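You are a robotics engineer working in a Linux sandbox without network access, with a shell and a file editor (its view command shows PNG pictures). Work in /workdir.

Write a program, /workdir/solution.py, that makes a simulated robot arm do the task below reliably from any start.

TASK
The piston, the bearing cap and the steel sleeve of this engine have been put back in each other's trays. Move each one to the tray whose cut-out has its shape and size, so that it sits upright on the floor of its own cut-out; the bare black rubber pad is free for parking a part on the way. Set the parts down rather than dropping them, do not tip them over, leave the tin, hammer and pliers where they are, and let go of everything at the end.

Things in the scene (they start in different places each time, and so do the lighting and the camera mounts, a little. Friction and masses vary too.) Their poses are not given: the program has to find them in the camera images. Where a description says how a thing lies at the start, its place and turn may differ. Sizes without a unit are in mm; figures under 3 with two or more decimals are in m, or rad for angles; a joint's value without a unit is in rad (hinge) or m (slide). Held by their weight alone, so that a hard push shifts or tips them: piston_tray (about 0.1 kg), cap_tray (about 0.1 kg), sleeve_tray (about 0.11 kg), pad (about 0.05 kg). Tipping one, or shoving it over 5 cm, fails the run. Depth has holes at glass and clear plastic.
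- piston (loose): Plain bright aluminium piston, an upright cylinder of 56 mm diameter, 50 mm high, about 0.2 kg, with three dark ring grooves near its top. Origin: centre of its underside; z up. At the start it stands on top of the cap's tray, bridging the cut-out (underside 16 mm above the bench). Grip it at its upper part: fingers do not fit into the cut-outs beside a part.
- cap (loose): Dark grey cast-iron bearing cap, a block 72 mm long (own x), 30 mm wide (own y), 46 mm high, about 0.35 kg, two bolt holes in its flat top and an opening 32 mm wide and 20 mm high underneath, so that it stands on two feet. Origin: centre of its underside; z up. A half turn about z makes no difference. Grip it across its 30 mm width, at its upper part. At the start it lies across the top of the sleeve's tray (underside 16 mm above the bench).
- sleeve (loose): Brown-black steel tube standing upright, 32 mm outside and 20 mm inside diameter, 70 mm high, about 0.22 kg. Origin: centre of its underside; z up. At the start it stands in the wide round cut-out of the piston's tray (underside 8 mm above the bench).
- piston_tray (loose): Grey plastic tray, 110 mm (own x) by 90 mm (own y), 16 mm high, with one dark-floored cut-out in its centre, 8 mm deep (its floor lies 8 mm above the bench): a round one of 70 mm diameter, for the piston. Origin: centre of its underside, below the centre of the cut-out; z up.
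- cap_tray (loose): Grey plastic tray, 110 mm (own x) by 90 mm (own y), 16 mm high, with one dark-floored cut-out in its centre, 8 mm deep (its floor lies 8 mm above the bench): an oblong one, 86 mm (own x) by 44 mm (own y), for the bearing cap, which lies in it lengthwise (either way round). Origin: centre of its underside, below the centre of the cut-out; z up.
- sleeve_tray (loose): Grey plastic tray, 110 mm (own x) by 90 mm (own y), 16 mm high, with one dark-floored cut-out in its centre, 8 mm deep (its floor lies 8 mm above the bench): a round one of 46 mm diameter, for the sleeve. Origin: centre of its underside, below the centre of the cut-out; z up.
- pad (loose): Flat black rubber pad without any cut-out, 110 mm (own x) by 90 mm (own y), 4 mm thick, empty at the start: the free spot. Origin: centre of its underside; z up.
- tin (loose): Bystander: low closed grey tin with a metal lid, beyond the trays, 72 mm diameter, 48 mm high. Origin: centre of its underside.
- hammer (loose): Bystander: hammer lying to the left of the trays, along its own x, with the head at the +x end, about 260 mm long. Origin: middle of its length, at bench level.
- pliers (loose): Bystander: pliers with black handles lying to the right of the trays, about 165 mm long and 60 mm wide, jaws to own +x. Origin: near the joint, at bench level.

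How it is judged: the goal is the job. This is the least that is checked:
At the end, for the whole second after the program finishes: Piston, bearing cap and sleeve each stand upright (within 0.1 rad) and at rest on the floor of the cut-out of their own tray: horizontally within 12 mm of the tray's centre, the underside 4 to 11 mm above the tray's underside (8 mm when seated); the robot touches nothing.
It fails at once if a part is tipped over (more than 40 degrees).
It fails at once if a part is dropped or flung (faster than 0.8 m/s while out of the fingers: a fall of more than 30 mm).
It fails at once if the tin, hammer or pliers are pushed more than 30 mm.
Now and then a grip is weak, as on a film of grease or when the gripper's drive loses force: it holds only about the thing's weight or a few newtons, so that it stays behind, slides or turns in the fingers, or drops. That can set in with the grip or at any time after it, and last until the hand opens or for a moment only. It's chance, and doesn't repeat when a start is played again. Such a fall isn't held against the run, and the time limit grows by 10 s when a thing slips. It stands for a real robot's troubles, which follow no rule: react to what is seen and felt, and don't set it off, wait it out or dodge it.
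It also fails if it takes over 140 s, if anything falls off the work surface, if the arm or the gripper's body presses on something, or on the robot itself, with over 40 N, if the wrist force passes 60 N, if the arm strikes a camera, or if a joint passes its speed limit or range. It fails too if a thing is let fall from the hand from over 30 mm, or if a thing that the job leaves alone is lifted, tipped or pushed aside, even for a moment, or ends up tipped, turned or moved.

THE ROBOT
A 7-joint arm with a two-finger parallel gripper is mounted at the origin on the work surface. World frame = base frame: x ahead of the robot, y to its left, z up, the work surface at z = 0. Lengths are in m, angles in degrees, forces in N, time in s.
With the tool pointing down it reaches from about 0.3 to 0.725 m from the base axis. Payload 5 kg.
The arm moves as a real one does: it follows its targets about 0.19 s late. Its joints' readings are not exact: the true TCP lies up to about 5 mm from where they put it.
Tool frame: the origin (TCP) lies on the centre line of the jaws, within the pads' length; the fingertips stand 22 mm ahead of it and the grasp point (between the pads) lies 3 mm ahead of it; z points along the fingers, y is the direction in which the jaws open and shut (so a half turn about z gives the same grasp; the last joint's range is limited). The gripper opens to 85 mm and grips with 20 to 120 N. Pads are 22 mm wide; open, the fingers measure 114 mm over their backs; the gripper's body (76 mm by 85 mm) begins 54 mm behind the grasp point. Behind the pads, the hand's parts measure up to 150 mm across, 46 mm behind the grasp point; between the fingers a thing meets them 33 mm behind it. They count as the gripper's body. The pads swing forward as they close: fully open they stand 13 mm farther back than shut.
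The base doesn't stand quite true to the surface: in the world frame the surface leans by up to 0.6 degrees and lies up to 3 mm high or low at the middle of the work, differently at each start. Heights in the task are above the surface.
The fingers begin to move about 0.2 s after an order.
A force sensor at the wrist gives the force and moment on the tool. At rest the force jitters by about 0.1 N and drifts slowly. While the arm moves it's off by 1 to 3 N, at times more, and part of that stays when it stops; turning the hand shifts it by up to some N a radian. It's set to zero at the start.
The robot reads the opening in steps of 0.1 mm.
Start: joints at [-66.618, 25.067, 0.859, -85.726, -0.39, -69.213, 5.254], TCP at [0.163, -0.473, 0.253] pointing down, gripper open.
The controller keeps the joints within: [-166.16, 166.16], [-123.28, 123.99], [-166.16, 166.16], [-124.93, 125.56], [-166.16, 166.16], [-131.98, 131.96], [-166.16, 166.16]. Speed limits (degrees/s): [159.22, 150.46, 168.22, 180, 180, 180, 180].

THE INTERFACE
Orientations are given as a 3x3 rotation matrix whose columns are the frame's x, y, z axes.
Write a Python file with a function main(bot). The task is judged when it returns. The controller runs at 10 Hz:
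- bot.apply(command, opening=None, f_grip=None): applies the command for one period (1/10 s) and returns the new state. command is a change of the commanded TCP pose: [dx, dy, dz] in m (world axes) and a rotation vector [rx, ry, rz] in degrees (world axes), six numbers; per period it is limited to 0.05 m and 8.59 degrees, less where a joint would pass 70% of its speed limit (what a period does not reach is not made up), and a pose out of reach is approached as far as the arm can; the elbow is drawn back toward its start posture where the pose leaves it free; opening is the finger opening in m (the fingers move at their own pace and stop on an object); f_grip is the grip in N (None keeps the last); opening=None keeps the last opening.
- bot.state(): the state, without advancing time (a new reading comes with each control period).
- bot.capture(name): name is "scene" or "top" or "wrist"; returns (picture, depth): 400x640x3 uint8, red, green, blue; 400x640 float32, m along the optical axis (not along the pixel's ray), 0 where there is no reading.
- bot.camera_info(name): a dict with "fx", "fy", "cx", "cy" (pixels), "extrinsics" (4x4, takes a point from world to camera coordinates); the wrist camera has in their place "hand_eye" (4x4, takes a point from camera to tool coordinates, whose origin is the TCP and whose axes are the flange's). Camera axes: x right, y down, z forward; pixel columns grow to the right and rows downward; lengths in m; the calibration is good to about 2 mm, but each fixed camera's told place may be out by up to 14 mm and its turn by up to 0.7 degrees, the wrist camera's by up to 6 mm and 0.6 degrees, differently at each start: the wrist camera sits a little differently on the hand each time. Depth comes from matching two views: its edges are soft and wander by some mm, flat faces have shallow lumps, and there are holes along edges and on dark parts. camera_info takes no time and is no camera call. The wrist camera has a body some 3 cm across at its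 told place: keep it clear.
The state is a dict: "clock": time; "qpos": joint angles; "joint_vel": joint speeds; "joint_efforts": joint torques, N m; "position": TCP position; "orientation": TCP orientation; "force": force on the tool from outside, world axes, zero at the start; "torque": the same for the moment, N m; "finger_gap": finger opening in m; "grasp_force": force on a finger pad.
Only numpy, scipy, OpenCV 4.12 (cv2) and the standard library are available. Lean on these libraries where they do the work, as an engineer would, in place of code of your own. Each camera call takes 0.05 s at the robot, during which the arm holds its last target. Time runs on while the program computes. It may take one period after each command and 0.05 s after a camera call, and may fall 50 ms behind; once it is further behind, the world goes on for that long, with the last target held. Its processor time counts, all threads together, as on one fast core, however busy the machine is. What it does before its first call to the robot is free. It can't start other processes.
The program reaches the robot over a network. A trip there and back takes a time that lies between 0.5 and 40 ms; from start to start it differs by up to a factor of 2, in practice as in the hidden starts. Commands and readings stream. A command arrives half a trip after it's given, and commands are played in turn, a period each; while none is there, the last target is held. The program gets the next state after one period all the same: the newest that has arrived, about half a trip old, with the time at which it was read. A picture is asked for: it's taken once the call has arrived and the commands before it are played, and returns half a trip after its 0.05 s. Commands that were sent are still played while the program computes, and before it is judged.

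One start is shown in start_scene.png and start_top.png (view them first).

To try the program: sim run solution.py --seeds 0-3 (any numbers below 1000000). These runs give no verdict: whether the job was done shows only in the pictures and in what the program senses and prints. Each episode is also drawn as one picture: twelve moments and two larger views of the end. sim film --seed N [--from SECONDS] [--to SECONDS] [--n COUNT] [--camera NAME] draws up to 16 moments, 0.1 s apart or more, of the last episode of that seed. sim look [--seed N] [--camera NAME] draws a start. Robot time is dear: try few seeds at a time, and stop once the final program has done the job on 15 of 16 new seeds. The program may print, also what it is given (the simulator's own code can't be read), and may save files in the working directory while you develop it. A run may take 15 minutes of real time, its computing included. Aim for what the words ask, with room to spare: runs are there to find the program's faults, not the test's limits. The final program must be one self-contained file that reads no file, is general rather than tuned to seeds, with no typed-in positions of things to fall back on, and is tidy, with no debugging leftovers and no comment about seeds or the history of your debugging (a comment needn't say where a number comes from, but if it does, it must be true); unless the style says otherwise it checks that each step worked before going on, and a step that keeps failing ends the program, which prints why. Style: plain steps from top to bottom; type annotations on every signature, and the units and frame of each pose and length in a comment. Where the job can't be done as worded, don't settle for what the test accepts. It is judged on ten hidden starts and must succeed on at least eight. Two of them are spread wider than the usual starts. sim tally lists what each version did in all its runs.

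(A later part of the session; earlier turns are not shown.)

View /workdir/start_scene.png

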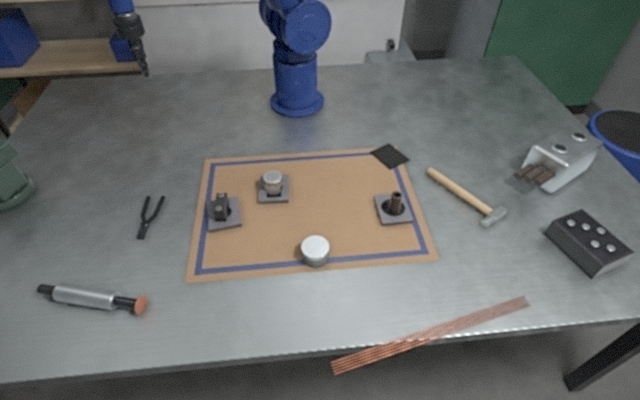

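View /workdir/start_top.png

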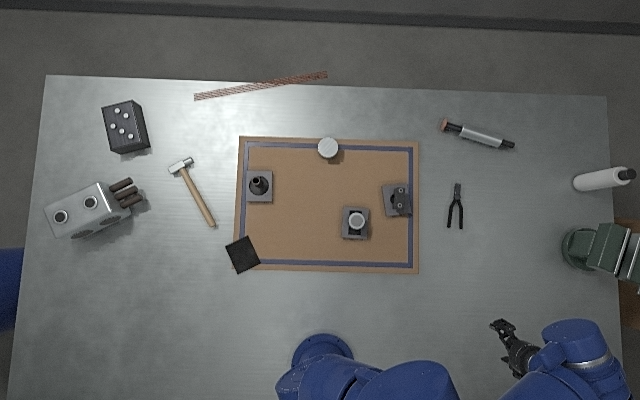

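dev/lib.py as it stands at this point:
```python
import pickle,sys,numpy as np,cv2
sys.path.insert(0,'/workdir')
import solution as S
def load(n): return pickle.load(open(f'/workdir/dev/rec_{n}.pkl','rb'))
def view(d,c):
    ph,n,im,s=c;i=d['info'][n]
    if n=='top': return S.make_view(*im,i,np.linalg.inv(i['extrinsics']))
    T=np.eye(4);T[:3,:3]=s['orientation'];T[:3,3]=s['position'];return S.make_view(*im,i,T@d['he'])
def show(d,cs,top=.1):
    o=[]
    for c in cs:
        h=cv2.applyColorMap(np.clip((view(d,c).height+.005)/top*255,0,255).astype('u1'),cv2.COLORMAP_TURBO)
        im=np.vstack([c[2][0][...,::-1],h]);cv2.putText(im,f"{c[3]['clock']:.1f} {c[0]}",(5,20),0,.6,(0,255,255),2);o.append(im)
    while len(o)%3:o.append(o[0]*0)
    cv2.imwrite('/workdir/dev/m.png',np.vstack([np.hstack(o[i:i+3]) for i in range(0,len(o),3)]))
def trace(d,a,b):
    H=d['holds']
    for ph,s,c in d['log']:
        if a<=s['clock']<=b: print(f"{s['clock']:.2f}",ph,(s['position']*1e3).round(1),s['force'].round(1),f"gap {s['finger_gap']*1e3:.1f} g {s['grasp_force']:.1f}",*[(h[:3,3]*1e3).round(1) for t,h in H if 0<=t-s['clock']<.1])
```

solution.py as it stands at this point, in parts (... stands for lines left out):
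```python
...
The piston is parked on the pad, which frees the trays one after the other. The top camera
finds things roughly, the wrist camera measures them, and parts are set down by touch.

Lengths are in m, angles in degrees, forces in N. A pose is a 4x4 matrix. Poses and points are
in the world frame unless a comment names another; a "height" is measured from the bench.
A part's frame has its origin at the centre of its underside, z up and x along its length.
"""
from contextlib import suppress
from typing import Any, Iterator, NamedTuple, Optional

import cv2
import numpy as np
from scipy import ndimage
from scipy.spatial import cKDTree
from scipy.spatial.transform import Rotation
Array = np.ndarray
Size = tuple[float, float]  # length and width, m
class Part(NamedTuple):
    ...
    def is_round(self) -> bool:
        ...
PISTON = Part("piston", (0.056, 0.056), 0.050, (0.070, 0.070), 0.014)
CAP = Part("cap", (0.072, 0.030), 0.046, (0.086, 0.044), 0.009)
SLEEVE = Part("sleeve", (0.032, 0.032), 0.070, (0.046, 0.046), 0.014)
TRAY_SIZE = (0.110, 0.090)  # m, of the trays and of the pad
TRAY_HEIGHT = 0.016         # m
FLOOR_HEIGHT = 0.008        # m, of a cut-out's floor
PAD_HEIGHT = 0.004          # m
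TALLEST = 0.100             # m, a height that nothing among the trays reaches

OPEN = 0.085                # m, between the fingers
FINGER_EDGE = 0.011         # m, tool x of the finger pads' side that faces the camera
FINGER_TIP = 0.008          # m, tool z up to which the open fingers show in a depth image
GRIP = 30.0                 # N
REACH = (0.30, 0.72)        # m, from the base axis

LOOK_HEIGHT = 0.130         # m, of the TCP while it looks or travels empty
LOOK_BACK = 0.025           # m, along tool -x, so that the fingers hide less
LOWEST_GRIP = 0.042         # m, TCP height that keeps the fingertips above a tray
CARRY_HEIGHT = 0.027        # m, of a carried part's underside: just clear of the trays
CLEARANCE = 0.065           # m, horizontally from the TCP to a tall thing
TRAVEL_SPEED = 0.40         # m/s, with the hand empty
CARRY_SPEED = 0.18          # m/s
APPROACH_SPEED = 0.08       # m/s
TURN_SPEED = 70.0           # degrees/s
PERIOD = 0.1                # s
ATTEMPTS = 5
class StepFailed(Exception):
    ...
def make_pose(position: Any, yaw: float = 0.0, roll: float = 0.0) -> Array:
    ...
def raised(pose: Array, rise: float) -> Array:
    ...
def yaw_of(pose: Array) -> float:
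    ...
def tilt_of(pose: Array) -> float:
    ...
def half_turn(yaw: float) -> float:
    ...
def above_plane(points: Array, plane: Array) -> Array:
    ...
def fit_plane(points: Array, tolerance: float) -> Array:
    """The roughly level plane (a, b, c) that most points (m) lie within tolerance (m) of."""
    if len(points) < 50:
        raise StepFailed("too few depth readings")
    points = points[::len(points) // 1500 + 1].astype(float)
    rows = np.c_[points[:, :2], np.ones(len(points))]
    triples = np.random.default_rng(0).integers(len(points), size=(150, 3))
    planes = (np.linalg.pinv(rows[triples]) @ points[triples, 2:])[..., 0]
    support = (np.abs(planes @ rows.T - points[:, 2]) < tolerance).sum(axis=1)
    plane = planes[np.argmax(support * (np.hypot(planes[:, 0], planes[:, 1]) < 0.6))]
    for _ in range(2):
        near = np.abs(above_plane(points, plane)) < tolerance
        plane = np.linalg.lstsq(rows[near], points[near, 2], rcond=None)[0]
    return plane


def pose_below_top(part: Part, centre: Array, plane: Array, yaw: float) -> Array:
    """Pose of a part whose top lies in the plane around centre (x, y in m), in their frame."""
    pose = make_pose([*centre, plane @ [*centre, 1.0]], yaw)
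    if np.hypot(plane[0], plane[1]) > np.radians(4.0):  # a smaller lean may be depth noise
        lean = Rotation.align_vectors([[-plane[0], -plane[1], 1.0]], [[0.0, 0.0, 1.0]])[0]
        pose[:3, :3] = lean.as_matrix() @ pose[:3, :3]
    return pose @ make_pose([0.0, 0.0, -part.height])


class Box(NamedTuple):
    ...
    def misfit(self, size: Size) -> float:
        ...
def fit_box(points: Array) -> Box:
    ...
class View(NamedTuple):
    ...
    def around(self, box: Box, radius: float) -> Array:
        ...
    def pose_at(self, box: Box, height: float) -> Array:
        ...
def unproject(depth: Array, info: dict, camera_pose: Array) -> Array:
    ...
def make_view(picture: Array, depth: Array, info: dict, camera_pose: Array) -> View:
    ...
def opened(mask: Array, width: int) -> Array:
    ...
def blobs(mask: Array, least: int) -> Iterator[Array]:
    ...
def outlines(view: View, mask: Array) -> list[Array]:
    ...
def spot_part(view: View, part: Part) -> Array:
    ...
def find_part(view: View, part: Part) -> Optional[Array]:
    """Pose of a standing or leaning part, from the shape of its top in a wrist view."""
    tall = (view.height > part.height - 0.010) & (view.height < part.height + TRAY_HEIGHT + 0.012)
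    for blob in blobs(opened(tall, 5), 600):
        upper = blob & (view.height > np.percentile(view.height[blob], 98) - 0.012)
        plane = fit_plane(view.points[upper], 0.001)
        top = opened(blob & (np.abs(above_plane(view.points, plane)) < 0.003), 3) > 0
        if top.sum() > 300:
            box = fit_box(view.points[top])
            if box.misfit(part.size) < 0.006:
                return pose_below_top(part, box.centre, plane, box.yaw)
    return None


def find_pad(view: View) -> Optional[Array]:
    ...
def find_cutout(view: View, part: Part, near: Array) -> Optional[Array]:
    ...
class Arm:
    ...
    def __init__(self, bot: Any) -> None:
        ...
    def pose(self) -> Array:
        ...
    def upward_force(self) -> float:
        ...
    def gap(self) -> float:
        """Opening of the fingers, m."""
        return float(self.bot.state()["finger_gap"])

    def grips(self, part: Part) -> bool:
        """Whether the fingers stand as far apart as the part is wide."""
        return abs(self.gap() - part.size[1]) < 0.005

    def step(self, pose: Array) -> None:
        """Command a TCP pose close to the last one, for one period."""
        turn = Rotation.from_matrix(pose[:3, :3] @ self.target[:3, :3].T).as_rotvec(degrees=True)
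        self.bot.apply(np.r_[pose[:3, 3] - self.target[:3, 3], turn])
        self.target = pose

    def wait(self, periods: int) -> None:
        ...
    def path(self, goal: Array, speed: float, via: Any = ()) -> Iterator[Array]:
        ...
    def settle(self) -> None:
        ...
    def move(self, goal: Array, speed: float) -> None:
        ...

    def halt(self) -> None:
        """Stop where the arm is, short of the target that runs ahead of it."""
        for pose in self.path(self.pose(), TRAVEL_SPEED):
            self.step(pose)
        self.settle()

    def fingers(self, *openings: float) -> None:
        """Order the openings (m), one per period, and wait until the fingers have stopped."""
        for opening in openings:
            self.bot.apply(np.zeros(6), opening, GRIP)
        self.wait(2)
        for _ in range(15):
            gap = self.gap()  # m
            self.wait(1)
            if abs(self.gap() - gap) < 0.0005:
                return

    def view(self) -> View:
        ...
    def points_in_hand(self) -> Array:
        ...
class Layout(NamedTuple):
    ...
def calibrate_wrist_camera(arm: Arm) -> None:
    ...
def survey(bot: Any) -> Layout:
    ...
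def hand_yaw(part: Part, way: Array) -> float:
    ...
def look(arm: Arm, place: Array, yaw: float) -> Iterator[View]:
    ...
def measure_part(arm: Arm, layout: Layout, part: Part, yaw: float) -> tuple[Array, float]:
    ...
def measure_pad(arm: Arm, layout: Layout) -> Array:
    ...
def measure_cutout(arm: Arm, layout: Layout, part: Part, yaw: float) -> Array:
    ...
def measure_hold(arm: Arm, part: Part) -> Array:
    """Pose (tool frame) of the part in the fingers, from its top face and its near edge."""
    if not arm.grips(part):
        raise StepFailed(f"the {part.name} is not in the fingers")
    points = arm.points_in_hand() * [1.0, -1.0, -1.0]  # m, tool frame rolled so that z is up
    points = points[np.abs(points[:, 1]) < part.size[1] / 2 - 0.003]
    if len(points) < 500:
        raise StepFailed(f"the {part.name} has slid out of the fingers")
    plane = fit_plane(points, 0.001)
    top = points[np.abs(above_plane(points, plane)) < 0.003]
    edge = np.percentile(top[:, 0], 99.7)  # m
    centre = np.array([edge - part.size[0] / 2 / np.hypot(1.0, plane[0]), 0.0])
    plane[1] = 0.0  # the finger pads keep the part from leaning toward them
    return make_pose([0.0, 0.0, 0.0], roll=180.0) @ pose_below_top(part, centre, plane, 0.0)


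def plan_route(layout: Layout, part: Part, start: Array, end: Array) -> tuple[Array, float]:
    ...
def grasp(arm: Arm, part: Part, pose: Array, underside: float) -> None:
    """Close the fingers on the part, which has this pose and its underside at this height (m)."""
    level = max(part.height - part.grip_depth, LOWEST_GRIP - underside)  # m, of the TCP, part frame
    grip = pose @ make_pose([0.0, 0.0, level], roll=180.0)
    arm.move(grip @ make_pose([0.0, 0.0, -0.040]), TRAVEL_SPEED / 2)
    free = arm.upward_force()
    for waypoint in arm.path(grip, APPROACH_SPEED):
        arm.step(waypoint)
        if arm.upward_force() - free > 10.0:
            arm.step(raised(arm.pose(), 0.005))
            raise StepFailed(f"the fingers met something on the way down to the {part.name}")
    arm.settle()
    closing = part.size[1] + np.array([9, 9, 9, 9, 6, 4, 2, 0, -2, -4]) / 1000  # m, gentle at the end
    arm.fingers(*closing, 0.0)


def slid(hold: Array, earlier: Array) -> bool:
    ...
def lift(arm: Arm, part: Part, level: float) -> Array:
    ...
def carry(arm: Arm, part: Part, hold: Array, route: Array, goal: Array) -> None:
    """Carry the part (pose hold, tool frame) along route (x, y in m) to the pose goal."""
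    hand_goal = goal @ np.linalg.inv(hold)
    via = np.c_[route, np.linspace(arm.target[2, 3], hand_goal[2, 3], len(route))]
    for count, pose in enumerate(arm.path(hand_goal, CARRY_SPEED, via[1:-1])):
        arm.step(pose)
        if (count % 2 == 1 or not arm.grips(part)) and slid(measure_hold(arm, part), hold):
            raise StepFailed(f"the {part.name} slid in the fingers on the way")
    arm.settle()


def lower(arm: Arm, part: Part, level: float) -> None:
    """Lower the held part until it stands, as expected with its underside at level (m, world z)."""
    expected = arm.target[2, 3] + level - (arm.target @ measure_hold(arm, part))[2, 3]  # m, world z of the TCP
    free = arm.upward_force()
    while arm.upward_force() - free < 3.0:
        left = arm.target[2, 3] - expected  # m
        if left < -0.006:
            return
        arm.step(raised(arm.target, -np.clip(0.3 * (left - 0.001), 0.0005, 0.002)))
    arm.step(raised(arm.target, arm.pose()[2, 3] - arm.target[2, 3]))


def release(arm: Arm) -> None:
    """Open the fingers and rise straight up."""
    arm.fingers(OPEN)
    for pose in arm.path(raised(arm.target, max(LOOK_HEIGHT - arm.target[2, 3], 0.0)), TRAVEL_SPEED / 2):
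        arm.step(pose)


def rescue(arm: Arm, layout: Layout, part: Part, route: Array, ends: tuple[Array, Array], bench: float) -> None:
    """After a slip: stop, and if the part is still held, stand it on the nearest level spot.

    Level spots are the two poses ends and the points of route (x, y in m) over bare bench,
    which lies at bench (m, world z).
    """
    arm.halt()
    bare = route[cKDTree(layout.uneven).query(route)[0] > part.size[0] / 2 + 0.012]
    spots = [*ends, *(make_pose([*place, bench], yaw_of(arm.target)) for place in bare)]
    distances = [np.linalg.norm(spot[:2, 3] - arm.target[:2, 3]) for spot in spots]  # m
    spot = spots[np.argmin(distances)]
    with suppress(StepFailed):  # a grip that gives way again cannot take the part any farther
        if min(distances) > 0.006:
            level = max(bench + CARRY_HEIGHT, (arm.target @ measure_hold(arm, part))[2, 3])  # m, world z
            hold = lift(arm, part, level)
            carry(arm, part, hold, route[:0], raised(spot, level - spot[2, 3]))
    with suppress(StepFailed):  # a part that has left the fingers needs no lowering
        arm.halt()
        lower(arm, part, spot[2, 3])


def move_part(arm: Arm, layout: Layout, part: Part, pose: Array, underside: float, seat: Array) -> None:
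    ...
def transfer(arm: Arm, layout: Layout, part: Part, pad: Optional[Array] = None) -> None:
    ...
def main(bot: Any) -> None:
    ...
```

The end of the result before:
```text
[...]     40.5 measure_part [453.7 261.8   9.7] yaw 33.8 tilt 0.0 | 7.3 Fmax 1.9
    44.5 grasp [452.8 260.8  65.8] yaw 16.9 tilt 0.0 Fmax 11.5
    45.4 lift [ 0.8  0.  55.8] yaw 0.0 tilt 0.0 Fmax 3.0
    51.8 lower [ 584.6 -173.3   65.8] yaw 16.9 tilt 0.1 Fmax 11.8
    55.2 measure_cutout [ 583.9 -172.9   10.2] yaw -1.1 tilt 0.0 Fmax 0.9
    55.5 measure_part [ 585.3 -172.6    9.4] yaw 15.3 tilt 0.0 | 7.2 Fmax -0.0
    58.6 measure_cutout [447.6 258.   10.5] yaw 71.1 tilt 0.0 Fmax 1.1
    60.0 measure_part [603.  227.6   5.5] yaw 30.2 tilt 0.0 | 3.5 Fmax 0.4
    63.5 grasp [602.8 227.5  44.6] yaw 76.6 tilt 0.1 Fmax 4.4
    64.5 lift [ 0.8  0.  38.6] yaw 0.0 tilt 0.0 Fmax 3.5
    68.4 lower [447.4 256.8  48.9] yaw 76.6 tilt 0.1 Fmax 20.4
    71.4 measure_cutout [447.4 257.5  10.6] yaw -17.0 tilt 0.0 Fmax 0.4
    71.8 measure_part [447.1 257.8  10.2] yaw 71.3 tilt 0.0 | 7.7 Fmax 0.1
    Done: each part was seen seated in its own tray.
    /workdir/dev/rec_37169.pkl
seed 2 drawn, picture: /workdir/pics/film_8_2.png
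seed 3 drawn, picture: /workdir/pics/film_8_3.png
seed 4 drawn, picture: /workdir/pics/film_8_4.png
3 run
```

```bash
cd /workdir/dev; python3 - <<'E'
from lib import *
d=load(24665);trace(d,46,51);print();trace(d,74.5,76.8);print()
d=load(27473);trace(d,12.4,14.8);print();trace(d,23.2,25.2);print()
d=load(97731);trace(d,63.5,66.8);print();trace(d,29.6,31.8)
E
```

```text
46.02 /carry [608.6 149.2  82.2] [-1.5 -0.4 -1.2] gap 32.1 g 29.9
46.12 /carry [611.5 137.6  82.3] [-3.1  1.  -3.4] gap 32.1 g 29.9 [ 0.7  0.  56.1]
46.29 /carry [622.6 115.1  86.1] [-0.7 -1.  -1.5] gap 32.1 g 29.9
46.39 /carry [625.4 102.4  86. ] [-2.2  1.6 -1.2] gap 32.1 g 29.9 [ 0.7  0.  56.1]
46.56 /carry [631.1  76.9  83.5] [-1.5 -0.6 -3.7] gap 32.1 g 29.9
46.66 /carry [633.7  66.8  82.4] [-2.4  0.6 -2.1] gap 32.1 g 29.9 [ 0.6  0.  56.8]
46.83 /carry [641.3  46.4  82.7] [-1.5  0.7 -1.6] gap 32.1 g 29.9
46.92 /carry [644.1  34.6  82.5] [-1.4  0.1 -2.2] gap 32.1 g 29.9 [ 6.3  0.  57. ]
47.09 /rescue [651.7  12.1  82.8] [-0.9 -2.  -2.2] gap 32.1 g 29.9
47.19 /rescue [652.8   7.   82. ] [-1.4 -0.9 -2.2] gap 32.1 g 29.9
47.29 /rescue [650.3  12.3  80.5] [-1.5 -0.7 -2.4] gap 32.1 g 29.9
47.39 /rescue [644.8  22.3  78.3] [-3.   2.  -3.1] gap 32.1 g 29.9
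47.49 /rescue [645.   28.6  79.9] [-1.   0.3 -3. ] gap 32.1 g 29.9
47.59 /rescue [646.4  28.7  82.3] [-1.5 -0.8 -2.2] gap 32.1 g 29.9
47.69 /rescue [646.9  27.1  83.3] [-1.8 -0.2 -2.4] gap 32.1 g 29.9
47.79 /rescue [646.9  26.5  83.3] [-1.5 -0.2 -2.2] gap 32.1 g 29.9
47.89 /rescue [646.4  26.6  83. ] [-1.5  0.1 -2.3] gap 32.1 g 29.9
47.99 /rescue [646.3  26.6  82.9] [-1.5  0.1 -2.3] gap 32.1 g 29.9 [ 0.8  0.  56.2]
48.16 /rescue/lower [646.5  26.6  83.5] [-1.8  0.  -2. ] gap 32.1 g 29.9
48.26 /rescue/lower [647.   26.7  83.8] [-1.9  0.1 -2. ] gap 32.1 g 29.9
48.36 /rescue/lower [648.2  26.9  83.8] [-1.4  0.4 -2.3] gap 32.1 g 29.9
48.46 /rescue/lower [648.5  27.1  83.3] [-1.7  0.4 -2.2] gap 32.1 g 29.9
48.56 /rescue/lower [648.8  27.3  82.5] [-1.8  0.4 -2.1] gap 32.1 g 29.9
48.66 /rescue/lower [648.7  27.   79.9] [-1.7 -0.2 -2. ] gap 32.1 g 29.9
48.76 /rescue/lower [647.7  26.2  75.8] [-1.9 -0.1 -2.4] gap 32.1 g 29.9
48.86 /rescue/lower [647.   26.1  72.2] [-1.5  0.3 -2.6] gap 32.1 g 29.9
48.96 /rescue/lower [646.9  26.3  69.7] [-1.6 -0.3 -2.4] gap 32.1 g 29.9
49.06 /rescue/lower [647.   26.5  67.8] [-1.5  0.1 -2.4] gap 32.1 g 29.9
49.16 /rescue/lower [647.   26.7  65.9] [-1.2  0.1 -2.6] gap 32.1 g 29.9
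49.26 /rescue/lower [646.9  26.2  63.8] [-1.5 -0.  -1.6] gap 32.1 g 29.9
49.36 /rescue/lower [646.8  26.3  61.9] [-2.2  0.4 -2.1] gap 32.1 g 29.9
49.46 /rescue/lower [646.7  26.9  60.1] [-1.9  0.6 -1.8] gap 32.1 g 29.9
49.56 /rescue/lower [646.7  27.2  58.8] [-1.6 -0.2 -1.8] gap 32.1 g 29.9
49.66 /rescue/lower [646.8  27.3  58. ] [-1.5 -0.2 -1.9] gap 32.1 g 29.9
49.76 /rescue/lower [646.8  27.4  57.4] [-1.5 -0.2 -2. ] gap 32.1 g 29.9
49.86 /rescue/lower [646.9  27.1  57. ] [-1.7 -0.6 -2.1] gap 32.1 g 29.9
49.96 /rescue/lower [647.   27.1  56.5] [-1.5 -0.4 -2.4] gap 32.1 g 29.9
50.06 /rescue/lower [647.   27.1  55.9] [-2.  -0.  -2.1] gap 32.1 g 29.9
50.16 /rescue/lower [646.9  26.7  55.4] [-1.5 -0.1 -2. ] gap 32.1 g 29.9
50.26 /rescue/lower [646.9  26.1  54.9] [-1.8 -0.1 -2. ] gap 32.1 g 29.9
50.36 /rescue/lower [646.9  26.1  54.5] [-1.9  0.2 -2.1] gap 32.1 g 29.9
50.46 /rescue/lower [646.9  26.5  54. ] [-1.6 -0.1  0.4] gap 32.1 g 30.1
50.56 /rescue/lower [647.1  26.5  53.8] [-3.4 -0.7 10.2] gap 32.1 g 30.9
50.66 /rescue/lower [647.1  26.5  53.8] [-4.7 -0.6 14.6] gap 32.1 g 31.2
50.76 /release [647.1  26.5  53.8] [-4.8 -0.8 15. ] gap 32.1 g 31.3
50.86 /release [647.1  26.5  53.8] [-4.8 -0.6 14.9] gap 32.1 g 31.3
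50.96 /release [647.   26.6  53.7] [-2.   0.  -0.1] gap 42.8 g 0.0

74.52 /grasp [449.8 116.1  39.5] [-0.3  0.3  0.2] gap 84.9 g 0.0
74.62 /grasp [449.9 116.2  39.5] [-0.3  0.2  0.2] gap 84.9 g 0.0
74.72 /grasp [449.9 116.2  39.5] [-0.3  0.3  0.2] gap 75.1 g 0.0
74.82 /grasp [449.9 116.3  39.5] [-0.4  0.3  0.3] gap 65.1 g 0.0
74.92 /grasp [449.9 116.3  39.5] [-0.3  0.2  0.2] gap 65.0 g 0.0
75.02 /grasp [449.9 116.3  39.5] [-0.4  0.4  0.1] gap 65.0 g 0.0
75.12 /grasp [449.9 116.3  39.5] [-0.3  0.3  0.1] gap 62.1 g 0.0
75.22 /grasp [449.9 116.3  39.5] [-0.5  0.3  0.2] gap 60.1 g 0.0
75.32 /grasp [449.8 116.3  39.5] [-0.4  0.3  0.1] gap 58.0 g 0.0
75.42 /grasp [449.7 116.2  39.3] [-0.3  0.5  0.1] gap 56.0 g 0.0
75.52 /grasp [449.8 116.3  39.1] [-3.6  4.4 30.8] gap 54.5 g 21.7
75.62 /grasp [449.8 116.3  39.1] [-4.2  4.3 33.7] gap 54.4 g 25.3
75.72 /grasp [449.8 116.3  39.1] [-4.2  4.4 33.8] gap 54.4 g 25.3
75.82 /grasp [449.8 116.3  39.2] [-4.1  4.5 33.8] gap 54.4 g 25.3 [-0.4  0.  38.6]
75.98 /lift [449.8 116.3  39.1] [-4.1  4.4 33.8] gap 54.4 g 25.3
76.08 /lift [449.8 116.3  39.2] [-4.2  4.4 33.7] gap 54.4 g 25.3
76.18 /lift [449.8 116.3  39.1] [-4.1  4.4 33.8] gap 54.4 g 25.3
76.28 /lift [448.5 115.9  40.2] [ 0.7 -0.5 -2.2] gap 54.2 g 32.1
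76.38 /lift [445.7 115.4  44.4] [-0.1  0.1 -3.1] gap 54.2 g 32.1
76.48 /lift [445.6 115.8  51.7] [-1.   0.3 -3.1] gap 54.2 g 32.1
76.58 /lift [448.3 117.1  58.6] [ 0.   0.9 -2.7] gap 54.2 g 32.1
76.68 /lift [449.7 117.8  61.8] [-0.1  0.7 -2.1] gap 54.2 g 32.1
76.78 /lift [449.3 117.5  62.2] [-0.3  0.3 -2. ] gap 54.2 g 32.1 [-0.4  0.  38.9]

12.43 /lower [457.9 -26.4  63.2] [-5.6 -1.  -2.3] gap 54.3 g 32.1
12.53 /lower [458.1 -26.7  63.2] [-5.5 -0.6 -2.1] gap 54.3 g 32.1
12.62 /lower [459.4 -27.   63.2] [-5.4 -1.1 -2.1] gap 54.3 g 32.1
12.72 /lower [460.  -27.3  62.3] [-5.3 -1.5 -1.6] gap 54.3 g 32.1
12.82 /lower [459.5 -27.   59.2] [-5.4 -1.4 -2.1] gap 54.3 g 32.1
12.93 /lower [458.8 -26.4  55.7] [-5.3 -1.9 -2.4] gap 54.3 g 32.1
13.03 /lower [458.6 -25.9  53. ] [-5.1 -2.  -2.2] gap 54.3 g 32.1
13.12 /lower [458.7 -25.8  51.1] [-5.5 -1.3 -1.6] gap 54.3 g 32.1
13.22 /lower [458.3 -25.8  49.3] [-5.5 -1.5 -2.1] gap 54.3 g 32.1
13.32 /lower [457.8 -25.8  47.9] [-5.2 -1.7 -2.1] gap 54.3 g 32.1
13.43 /lower [457.8 -25.8  47. ] [-5.4 -1.  -1.7] gap 54.3 g 32.1
13.53 /lower [457.7 -25.8  46.3] [-5.6 -1.1 -2. ] gap 54.3 g 32.1
13.62 /lower [457.6 -25.8  45.7] [-5.6 -1.3 -2.2] gap 54.3 g 32.1
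13.72 /lower [457.4 -25.8  45.2] [-5.7 -1.3 -2.1] gap 54.3 g 32.1
13.82 /lower [457.2 -25.8  44.6] [-5.6 -1.4 -2. ] gap 54.3 g 32.1
13.93 /lower [457.1 -25.8  44. ] [-5.5 -1.6 -1.9] gap 54.3 g 32.1
14.03 /lower [456.9 -25.8  43.4] [-5.6 -1.4 -2. ] gap 54.3 g 32.1
14.12 /lower [456.8 -25.9  43.1] [-7.2  1.8 23.6] gap 54.3 g 34.5
14.22 /lower [456.8 -25.9  43.1] [-8.1  2.5 28.5] gap 54.3 g 34.8
14.32 /release [456.8 -25.9  43.1] [-5.4  1.9 23.8] gap 54.3 g 34.7
14.43 /release [456.8 -25.9  43.1] [-2.4  0.6 16.2] gap 54.3 g 33.9
14.53 /release [456.5 -25.8  43.1] [-5.3 -1.4  0.4] gap 64.9 g 0.0
14.62 /release [456.4 -25.9  43.2] [-5.7 -1.6 -0.1] gap 78.5 g 0.0
14.72 /release [457.6 -25.9  43.4] [-5.4 -1.7  0.2] gap 84.9 g 0.0

23.23 /grasp [ 579.3 -227.7   54.6] [-5.9 -1.4  0.2] gap 61.0 g 0.0
23.32 /grasp [ 579.3 -227.6   54.4] [-5.8 -1.5  0.1] gap 46.0 g 0.0
23.43 /grasp [ 579.2 -227.6   54.2] [-5.6 -1.5  0.2] gap 39.1 g 0.0
23.52 /grasp [ 579.2 -227.5   54.1] [-5.7 -1.4  0.1] gap 36.0 g 0.0
23.62 /grasp [ 579.1 -227.5   54. ] [-5.5 -1.6  0.2] gap 34.0 g 0.0
23.73 /grasp [ 579.1 -227.5   53.8] [-5.8 -1.7  0.3] gap 32.0 g 0.0
23.82 /grasp [ 579.  -227.6   53.8] [-6.1 -1.8  4.7] gap 30.0 g 3.0
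23.93 /grasp [ 579.1 -227.6   53.8] [-10.5   1.5  19.2] gap 29.6 g 30.3
24.02 /grasp [ 579.1 -227.7   53.8] [-12.    2.3  22.6] gap 29.6 g 30.7
24.12 /grasp [ 579.2 -227.7   53.8] [-11.6   1.7  23.8] gap 29.6 g 31.0
24.23 /grasp [ 579.3 -227.8   53.8] [-12.4   2.9  27.2] gap 29.6 g 31.3 [ 0.7  0.  36.5]
24.39 /lift [ 579.4 -227.8   53.8] [-12.6   3.2  30.6] gap 29.6 g 31.8
24.49 /lift [ 579.4 -227.8   53.8] [-15.2   4.   34.2] gap 29.6 g 32.1
24.59 /lift [ 579.7 -227.8   54. ] [-5.4 -1.4 -2.7] gap 29.6 g 29.8
24.69 /lift [ 580.3 -227.5   55.4] [-5.4 -1.4 -3.5] gap 29.6 g 29.8
24.79 /lift [ 579.1 -227.    59.3] [-6.7 -2.1 -3.1] gap 29.6 g 29.8
24.89 /lift [ 579.2 -227.2   63.2] [-5.6 -1.4 -3.2] gap 29.6 g 29.8
24.99 /lift [ 579.1 -227.5   64.9] [-6.  -2.2 -3.1] gap 29.6 g 29.8 [ 0.8  0.  36.7]
25.16 /carry [ 578.8 -227.4   65. ] [-5.7 -1.9 -3.2] gap 29.6 g 29.9

63.58 /carry [597.8 172.3  65.7] [ 0.6  0.8 -2.7] gap 54.2 g 32.1 [-0.2  0.  38.4]
63.73 /carry [615.9 188.3  66.5] [ 1.3  1.4 -2. ] gap 54.2 g 32.1
63.83 /carry [622.4 195.4  65.5] [-1.2  1.1 -2.8] gap 54.2 g 32.1 [-0.1  0.  38.4]
64.00 /carry [635.6 207.3  65.8] [ 1.7  1.4 -2.5] gap 54.2 g 32.1
64.10 /carry [638.5 210.8  65.1] [-0.3  0.2 -2.3] gap 54.2 g 32.0 [-0.3  0.  38.5]
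64.27 /carry [644.6 216.   66.2] [ 0.9  1.5 -2.1] gap 53.9 g 38.9
64.37 /carry [645.1 217.2  65.9] [ 0.1  0.8 -2.6] gap 53.9 g 38.9 [-0.3  0.  45.3]
64.53 /lower [644.9 217.4  65.9] [ 0.1  0.5 -2.4] gap 53.9 g 38.9
64.62 /lower [644.9 217.9  65.8] [ 0.2  0.6 -2.4] gap 53.9 g 38.9
64.72 /lower [644.9 218.3  65.6] [ 0.3  1.  -2.4] gap 53.9 g 38.9
64.83 /lower [644.3 218.4  63.9] [-0.6  0.9 -1.8] gap 53.9 g 38.9
64.92 /lower [646.  218.4  61.9] [ 0.2  0.9 -2.2] gap 53.9 g 38.9
65.03 /lower [646.3 217.5  59.8] [-0.2  0.5 -2.2] gap 53.9 g 38.9
65.12 /lower [645.8 216.7  58.2] [-0.   0.4 -3. ] gap 53.9 g 38.9
65.22 /lower [645.7 216.7  57.3] [-0.2  0.9 -2.5] gap 53.9 g 38.9
65.33 /lower [645.8 216.7  56.8] [-0.2  0.9 -2.4] gap 53.9 g 38.9
65.42 /lower [645.8 216.7  56.2] [-0.   0.7 -2.4] gap 53.9 g 38.9
65.53 /lower [645.7 216.7  55.6] [ 0.   0.7 -2.4] gap 53.9 g 38.9
65.62 /lower [645.7 216.7  55. ] [-0.2  0.6 -2.5] gap 53.9 g 38.9
65.72 /lower [645.7 216.7  54.4] [ 0.5  0.8 -2.3] gap 53.9 g 38.9
65.83 /lower [645.7 216.7  54. ] [ 0.1  0.7 -2.4] gap 53.9 g 38.9
65.92 /lower [645.7 216.6  53.5] [-1.   0.3  3.4] gap 53.9 g 39.6
66.03 /lower [646.  216.6  53.5] [-1.7  0.4  6.2] gap 53.9 g 39.9
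66.12 /release [646.1 216.6  53.5] [-2.   0.3  7.6] gap 53.9 g 40.0
66.22 /release [646.3 216.7  53.4] [-2.4 -0.   9.3] gap 53.9 g 40.2
66.33 /release [645.9 216.7  53. ] [0.2 0.8 0.1] gap 65.7 g 0.0
66.42 /release [645.5 216.7  52.7] [ 0.1  0.3 -0.2] gap 79.4 g 0.0
66.53 /release [645.5 216.7  52.6] [0.1 0.7 0. ] gap 84.9 g 0.0
66.62 /release [645.5 216.7  52.5] [ 0.2  0.7 -0. ] gap 84.9 g 0.0
66.72 /release [645.4 216.7  52.4] [ 0.4  0.6 -0.1] gap 84.9 g 0.0

29.63 /lower [ 490.6 -169.7   61.3] [-0.1  0.7 -3.4] gap 29.6 g 29.9
29.73 /lower [ 491.5 -169.4   60.6] [-0.   1.6 -2.9] gap 29.6 g 29.9
29.83 /lower [ 491.3 -168.5   57.6] [-0.2  1.  -4. ] gap 29.6 g 29.9
29.93 /lower [ 490.7 -167.9   53.9] [-0.7  0.1 -4.4] gap 29.6 g 29.9
30.03 /lower [ 490.3 -167.6   51. ] [ 0.2  0.6 -3.4] gap 29.6 g 29.9
30.13 /lower [ 489.6 -167.4   48.6] [-0.2  1.2 -3.4] gap 29.6 g 29.9
30.23 /lower [ 489.5 -167.4   47. ] [-0.2  1.6 -3.4] gap 29.6 g 29.9
30.33 /lower [ 489.5 -167.4   45.8] [-0.1  1.2 -3.2] gap 29.6 g 29.9
30.43 /lower [ 489.3 -167.4   44.9] [-0.1  1.2 -3.5] gap 29.6 g 29.9
30.53 /lower [ 489.2 -167.3   44.2] [-0.1  1.5 -3.6] gap 29.6 g 29.9
30.63 /lower [ 489.  -167.3   43.6] [-0.4  1.2 -3.4] gap 29.6 g 29.9
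30.73 /lower [ 488.8 -167.2   43. ] [-0.1  1.2 -3.1] gap 29.6 g 29.9
30.83 /lower [ 488.6 -167.2   42.4] [-0.2  1.1 -3.4] gap 29.6 g 29.9
30.93 /lower [ 488.4 -167.2   41.8] [-0.1  1.  -3.3] gap 29.6 g 29.9
31.03 /lower [ 488.3 -167.1   41.2] [-0.4  1.3 -1.7] gap 29.6 g 30.0
31.13 /lower [ 488.3 -167.1   41.1] [-1.2  4.6 21.5] gap 29.6 g 33.2
31.23 /lower [ 488.3 -167.2   41.1] [-4.7  5.9 24.9] gap 29.6 g 33.6
31.33 /release [ 488.4 -167.3   41.1] [-2.4  3.4 12.4] gap 29.6 g 32.1
31.43 /release [ 488.4 -167.3   41.2] [-0.1  1.4  3.1] gap 29.6 g 30.8
31.53 /release [ 488.5 -167.2   41.3] [-0.2  1.2  0.3] gap 41.7 g 0.0
31.63 /release [ 489.3 -167.4   41.7] [0.1 1.  0.2] gap 56.5 g 0.0
31.73 /release [ 489.7 -167.5   41.5] [-0.1  1.1  0.3] gap 70.8 g 0.0
```

```bash
cd /workdir/dev; python3 - <<'E'
from lib import *
rows=[]
for n in (24665,27473,97731,37169):
    d=load(n);row=[];seen={}
    for c in d['caps']:
        if 'measure_hold' not in c[0]: continue
        g=c[3]['finger_gap'];part=S.PISTON if g>.05 else S.SLEEVE if g>.031 else S.CAP
        P=S.unproject(c[2][1],d['info']['wrist'],d['he']).reshape(-1,3)*[1,-1,-1]
        P=P[(abs(P[:,0])<.055)&(abs(P[:,1])<part.size[1]/2-.003)&(P[:,2]<.03)&(P[:,2]>-.06)]
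        pl=S.fit_plane(P[abs(P[:,2])<.024],.001)
        W=P[(abs(P[:,1])<.004)&(P[:,0]>part.size[0]/2-.004)&(P[:,2]<pl[2]-.005)&(P[:,2]>pl[2]-.04)]
        w=np.polyfit(W[:,2],W[:,0],1)
        seen.setdefault(part.name,[]).append((round(float(np.degrees(pl[0])),1),round(float(np.degrees(w[0])),1)))
        if len(seen[part.name])==1:
            im=np.full((450,550,3),255,'u1');Q=P[abs(P[:,1])<.004];im[(150-Q[:,2]*4990).astype(int),(275+Q[:,0]*4990).astype(int)]=0;row.append(im)
    print(seen);rows.append(np.hstack(row))
cv2.imwrite('m.png',np.vstack(rows[:3]))
E
```

View /workdir/dev/m.png

```text
{'piston': [(0.4, 0.2), (0.2, 0.4), (0.1, 0.3), (-0.2, 1.0)], 'cap': [(0.2, -0.2), (0.1, -0.3)], 'sleeve': [(-0.1, 0.6), (0.1, 0.0), (0.3, 0.3), (0.9, 0.2)]}
{'piston': [(-0.6, 1.3), (-0.6, 1.0), (-0.6, 0.8), (-0.6, 0.9)], 'cap': [(-0.5, 0.5), (-0.3, 0.7), (-0.5, 0.9)], 'sleeve': [(0.8, 0.5), (-1.0, 0.6), (-0.3, 0.3)]}
{'piston': [(-0.0, 0.5), (-0.1, 0.4), (-0.5, 0.0), (-0.4, -0.7)], 'cap': [(-0.3, 0.4), (-0.2, 0.5)], 'sleeve': [(0.3, 0.1), (-0.4, 0.3)]}
{'piston': [(-0.8, 1.4), (-0.7, 1.3), (-0.7, 1.5), (-0.4, -1.0), (-0.5, -0.8)], 'cap': [(-0.6, 0.2)], 'sleeve': [(0.2, 0.5), (-1.3, 1.0), (-0.7, 1.0)]}
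```

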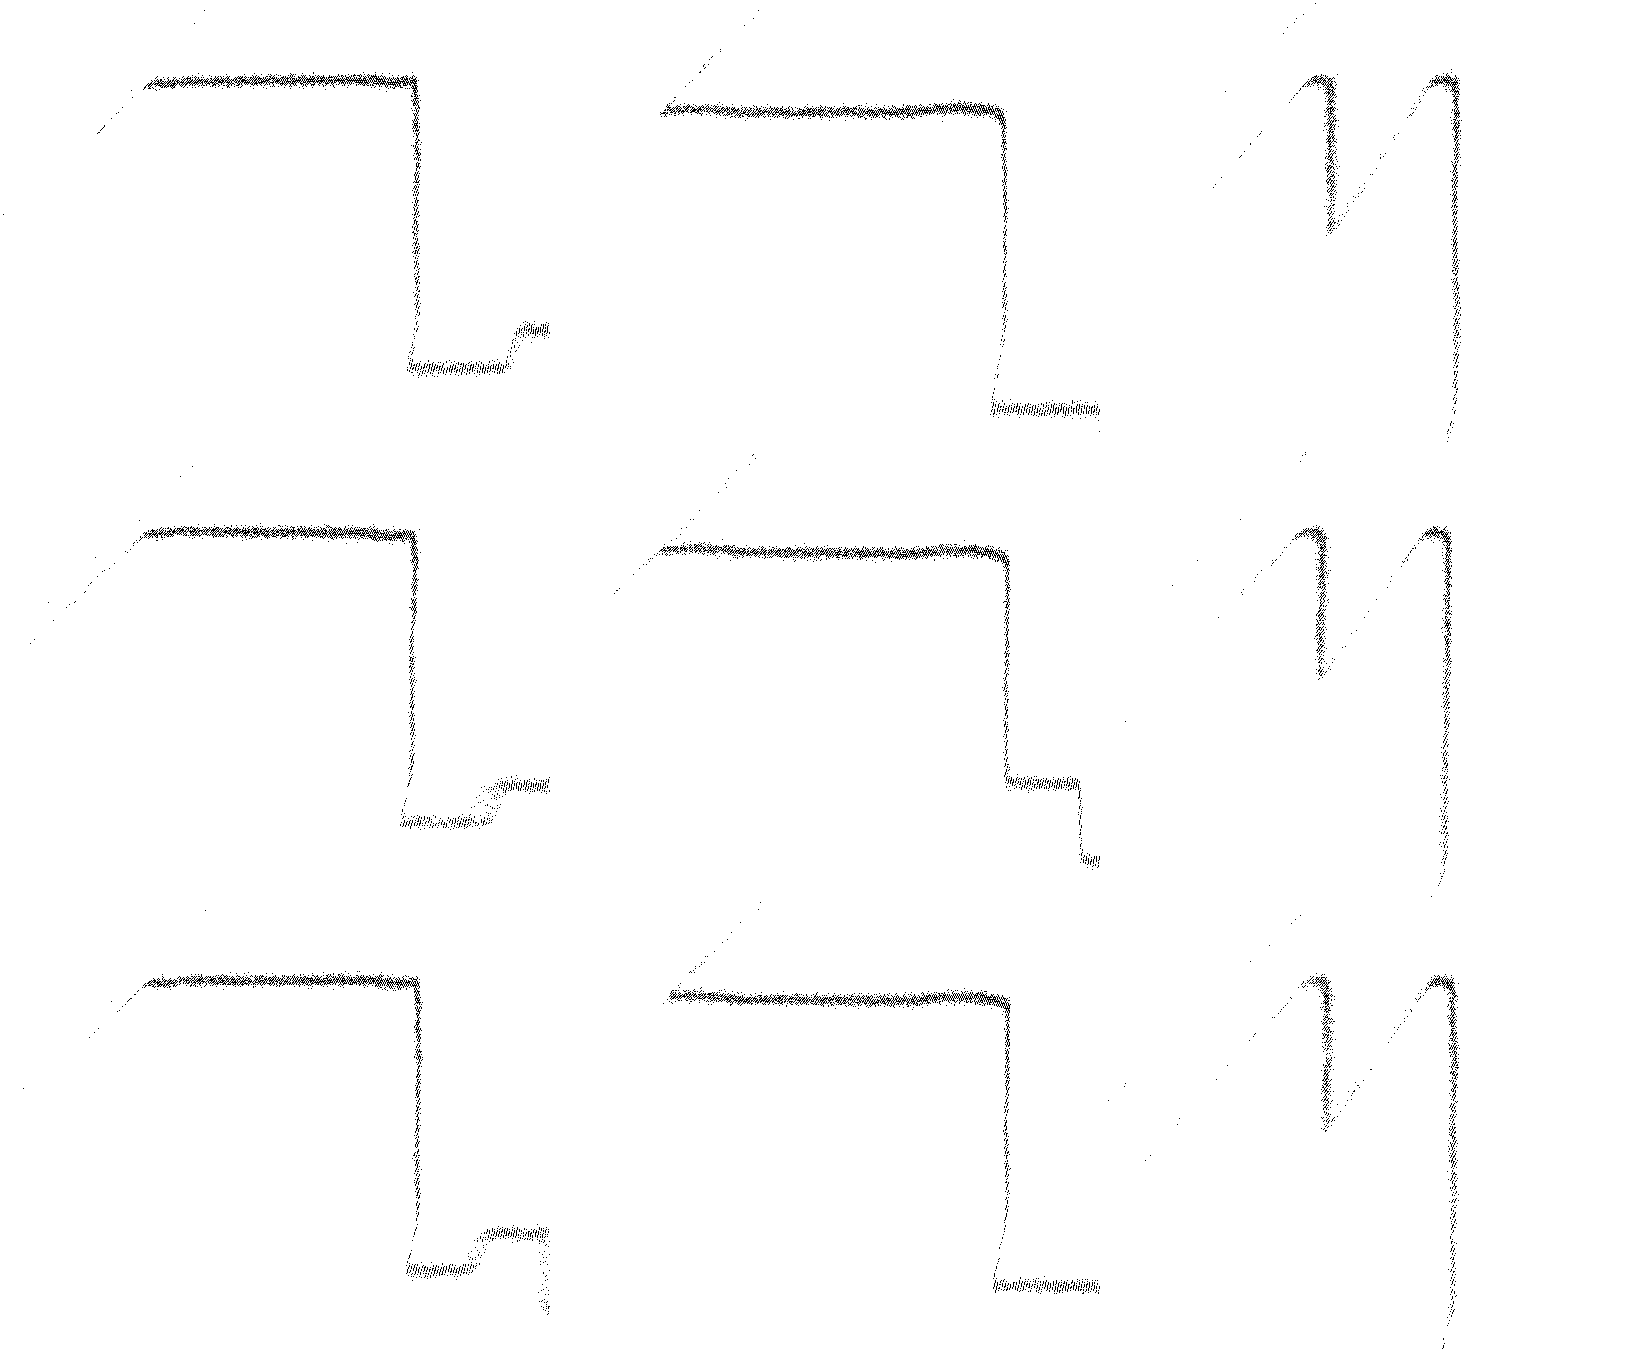

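```bash
cd /workdir; cat > dev/ed.py <<'E'
s=open('/workdir/solution.py').read()
def rep(a,b):
    global s
    assert s.count(a)==1,a
    s=s.replace(a,b);open('/workdir/solution.py','w').write(s)
def between(a,b,new):
    i=s.index(a);rep(s[i:s.index(b,i)],new)
E
cd dev; python3 - <<'E'
from ed import *
rep('GRIP = 30.0                 # N','GRIP = 20.0                 # N, so light that a part slides before it overloads the wrist')
between('    def halt(','    def fingers(','')
between('    def fingers(','    def view(','''    def open_fingers(self) -> None:
        """Open the fingers fully and wait until they are."""
        for _ in range(20):
            if self.gap() > OPEN - 0.005:
                return
            self.step(self.target, OPEN)
        raise StepFailed("the fingers do not open")

''')
rep('''pose: Array) -> None:
        """Command a TCP pose close to the last one, for one period."""''','''pose: Array, opening: Optional[float] = None) -> None:
        """Command a TCP pose close to the last one, and a finger opening (m), for one period."""''')
rep("self.target[:3, 3], turn])","self.target[:3, 3], turn], opening, GRIP)")
rep('''def pose_below_top(''','''def fit_top(points: Array) -> Array:
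    """Plane (a, b, c) of a part's top, from points (m, z up) on its top and sides."""
    return fit_plane(points[points[:, 2] > np.percentile(points[:, 2], 95) - 0.010], 0.001)


def pose_below_top(''')
rep('''        upper = blob & (view.height > np.percentile(view.height[blob], 98) - 0.012)
        plane = fit_plane(view.points[upper], 0.001)
''','''        plane = fit_top(view.points[blob])
''')
rep("    plane = fit_plane(points, 0.001)\n","    plane = fit_top(points)\n")
rep("for _ in range(2):\n        near","for _ in range(4):\n        near")
between('''    closing = part.size''','def slid(','''    # The pads swing forward as they close, so the hand creeps up in order not to press the part down.
    for play in (9, 9, 9, 9, 6, 4, 2, 0, -2, -4, -8, -12):  # mm, of the opening over the part's width
        arm.step(raised(arm.target, 0.0004), part.size[1] + play / 1000)
    arm.step(arm.target, 0.0)


''')
rep("for waypoint in arm.path(grip, APPROACH_SPEED)","for waypoint in arm.path(raised(grip, -0.003), APPROACH_SPEED)")
between('def lower(','def rescue(','''def lower(arm: Arm, part: Part, level: float) -> None:
    """Lower the held part until it stands, as expected with its underside at level (m, world z)."""
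    free = arm.upward_force()
    for count in itertools.count():
        if count % 4 == 0:
            hold = measure_hold(arm, part)
        left = (arm.target @ hold)[2, 3] - level  # m
        if left < -0.005:
            return
        arm.step(raised(arm.target, -np.clip(0.25 * left, 0.0003, 0.002)))
        if arm.upward_force() - free > 2.5:
            arm.step(raised(arm.target, arm.pose()[2, 3] - arm.target[2, 3]))
            return


def release(arm: Arm) -> None:
    """Let go and rise straight up. Empty fingers rise first, as a lost part may stand beside them."""
    if arm.gap() > 0.005:
        arm.open_fingers()
    for pose in arm.path(raised(arm.target, max(LOOK_HEIGHT - arm.target[2, 3], 0.0)), TRAVEL_SPEED / 2):
        arm.step(pose)
    arm.open_fingers()


''')
rep("    arm.halt()\n    bare","    arm.settle()\n    bare")
rep("        arm.halt()\n","        arm.settle()\n")
rep("from contextlib","import itertools\nfrom contextlib")
E
rm rec_*; cat > run.sh <<'E'
cd /workdir; cat solution.py dev/tail.py > dev/traced.py; sim run dev/traced.py --seeds $1 > dev/out_$1.txt; grep -E "^seed.*ran|^seed [0-9]*:|peaks|Trying|Stopped|Done|rec_|rror|rescue" dev/out_$1.txt | sed 's/(forces.*limit)//'
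E
sh run.sh 5-10; grep -E "grasp|lift|lower" out_5-10.txt | awk '{printf "%s %s; ", $2,$NF}'
```

```text
seed 5: ran (74.06 s, 0.28 s of it while the program computed)
  peaks : {'wrist_N': 17.02, 'joint_speed': 0.36}
    Done: each part was seen seated in its own tray.
    /workdir/dev/rec_3808.pkl
seed 6: ran (93.84 s, 0.39 s of it while the program computed)
  peaks : {'wrist_N': 14.95, 'joint_speed': 0.42}
    Trying again: the cap slid in the fingers as it was lifted.
    28.9 rescue [ 562.8 -133.6   64.1] yaw 11.6 tilt 0.0 Fmax 2.0
    Trying again: the sleeve slid in the fingers as it was lifted.
    56.9 rescue [ 389.  -186.8   83.6] yaw -72.9 tilt 0.1 Fmax 2.1
    Done: each part was seen seated in its own tray.
    /workdir/dev/rec_14848.pkl
seed 7: ran (74.88 s, 0.3 s of it while the program computed)
  peaks : {'wrist_N': 11.98, 'joint_speed': 0.31}
    Done: each part was seen seated in its own tray.
    /workdir/dev/rec_95432.pkl
seed 8: ran (74.3 s, 0.38 s of it while the program computed)
  peaks : {'wrist_N': 19.88, 'joint_speed': 0.48}
    Done: each part was seen seated in its own tray.
    /workdir/dev/rec_11008.pkl
seed 9: ran (77.88 s, 0.18 s of it while the program computed)
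  peaks : {'wrist_N': 14.54, 'joint_speed': 0.45}
    Done: each part was seen seated in its own tray.
    /workdir/dev/rec_36901.pkl
seed 10: ran (70.45 s, 0.24 s of it while the program computed)
  peaks : {'wrist_N': 9.36, 'joint_speed': 0.36}
    Done: each part was seen seated in its own tray.
    /workdir/dev/rec_15211.pkl
grasp 0.9; lift -1.1; lower 17.3; grasp 1.1; lift -3.0; lower 4.0; grasp 9.8; lift -1.9; lower 10.2; grasp 2.0; lift -1.3; lower 8.4; grasp 1.5; lift -1.2; lower 6.5; grasp 1.6; again: lifted.; lower 2.0; grasp 1.1; lift -3.9; lower 4.1; grasp 1.1; again: lifted.; lower 2.1; grasp 1.2; lift -2.2; lower 6.7; grasp 1.2; lift -0.8; lower 11.2; grasp 2.0; lift -1.4; lower 6.5; grasp 0.7; lift -3.3; lower 9.5; grasp 1.2; lift -1.5; lower 11.9; grasp 1.0; lift -1.2; lower 8.7; grasp 2.2; lift -2.2; lower 15.2; grasp 1.0; lift -2.3; lower 3.6; grasp 1.3; lift -1.5; lower 5.1; grasp 1.1; lift -2.2; lower 20.3; grasp 1.6; lift -2.3; lower 9.4; grasp 2.3; lift -2.6; lower 1.5; grasp 1.0; lift -2.2; lower 6.1; grasp 0.8; lift -1.2; lower 13.8; grasp 0.8; lift -1.3; lower 3.1; grasp 0.9; lift -2.3; lower 8.9; grasp 1.2; lift -1.9; lower 5.7; grasp 1.4; lift -1.2; lower 2.4;
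```

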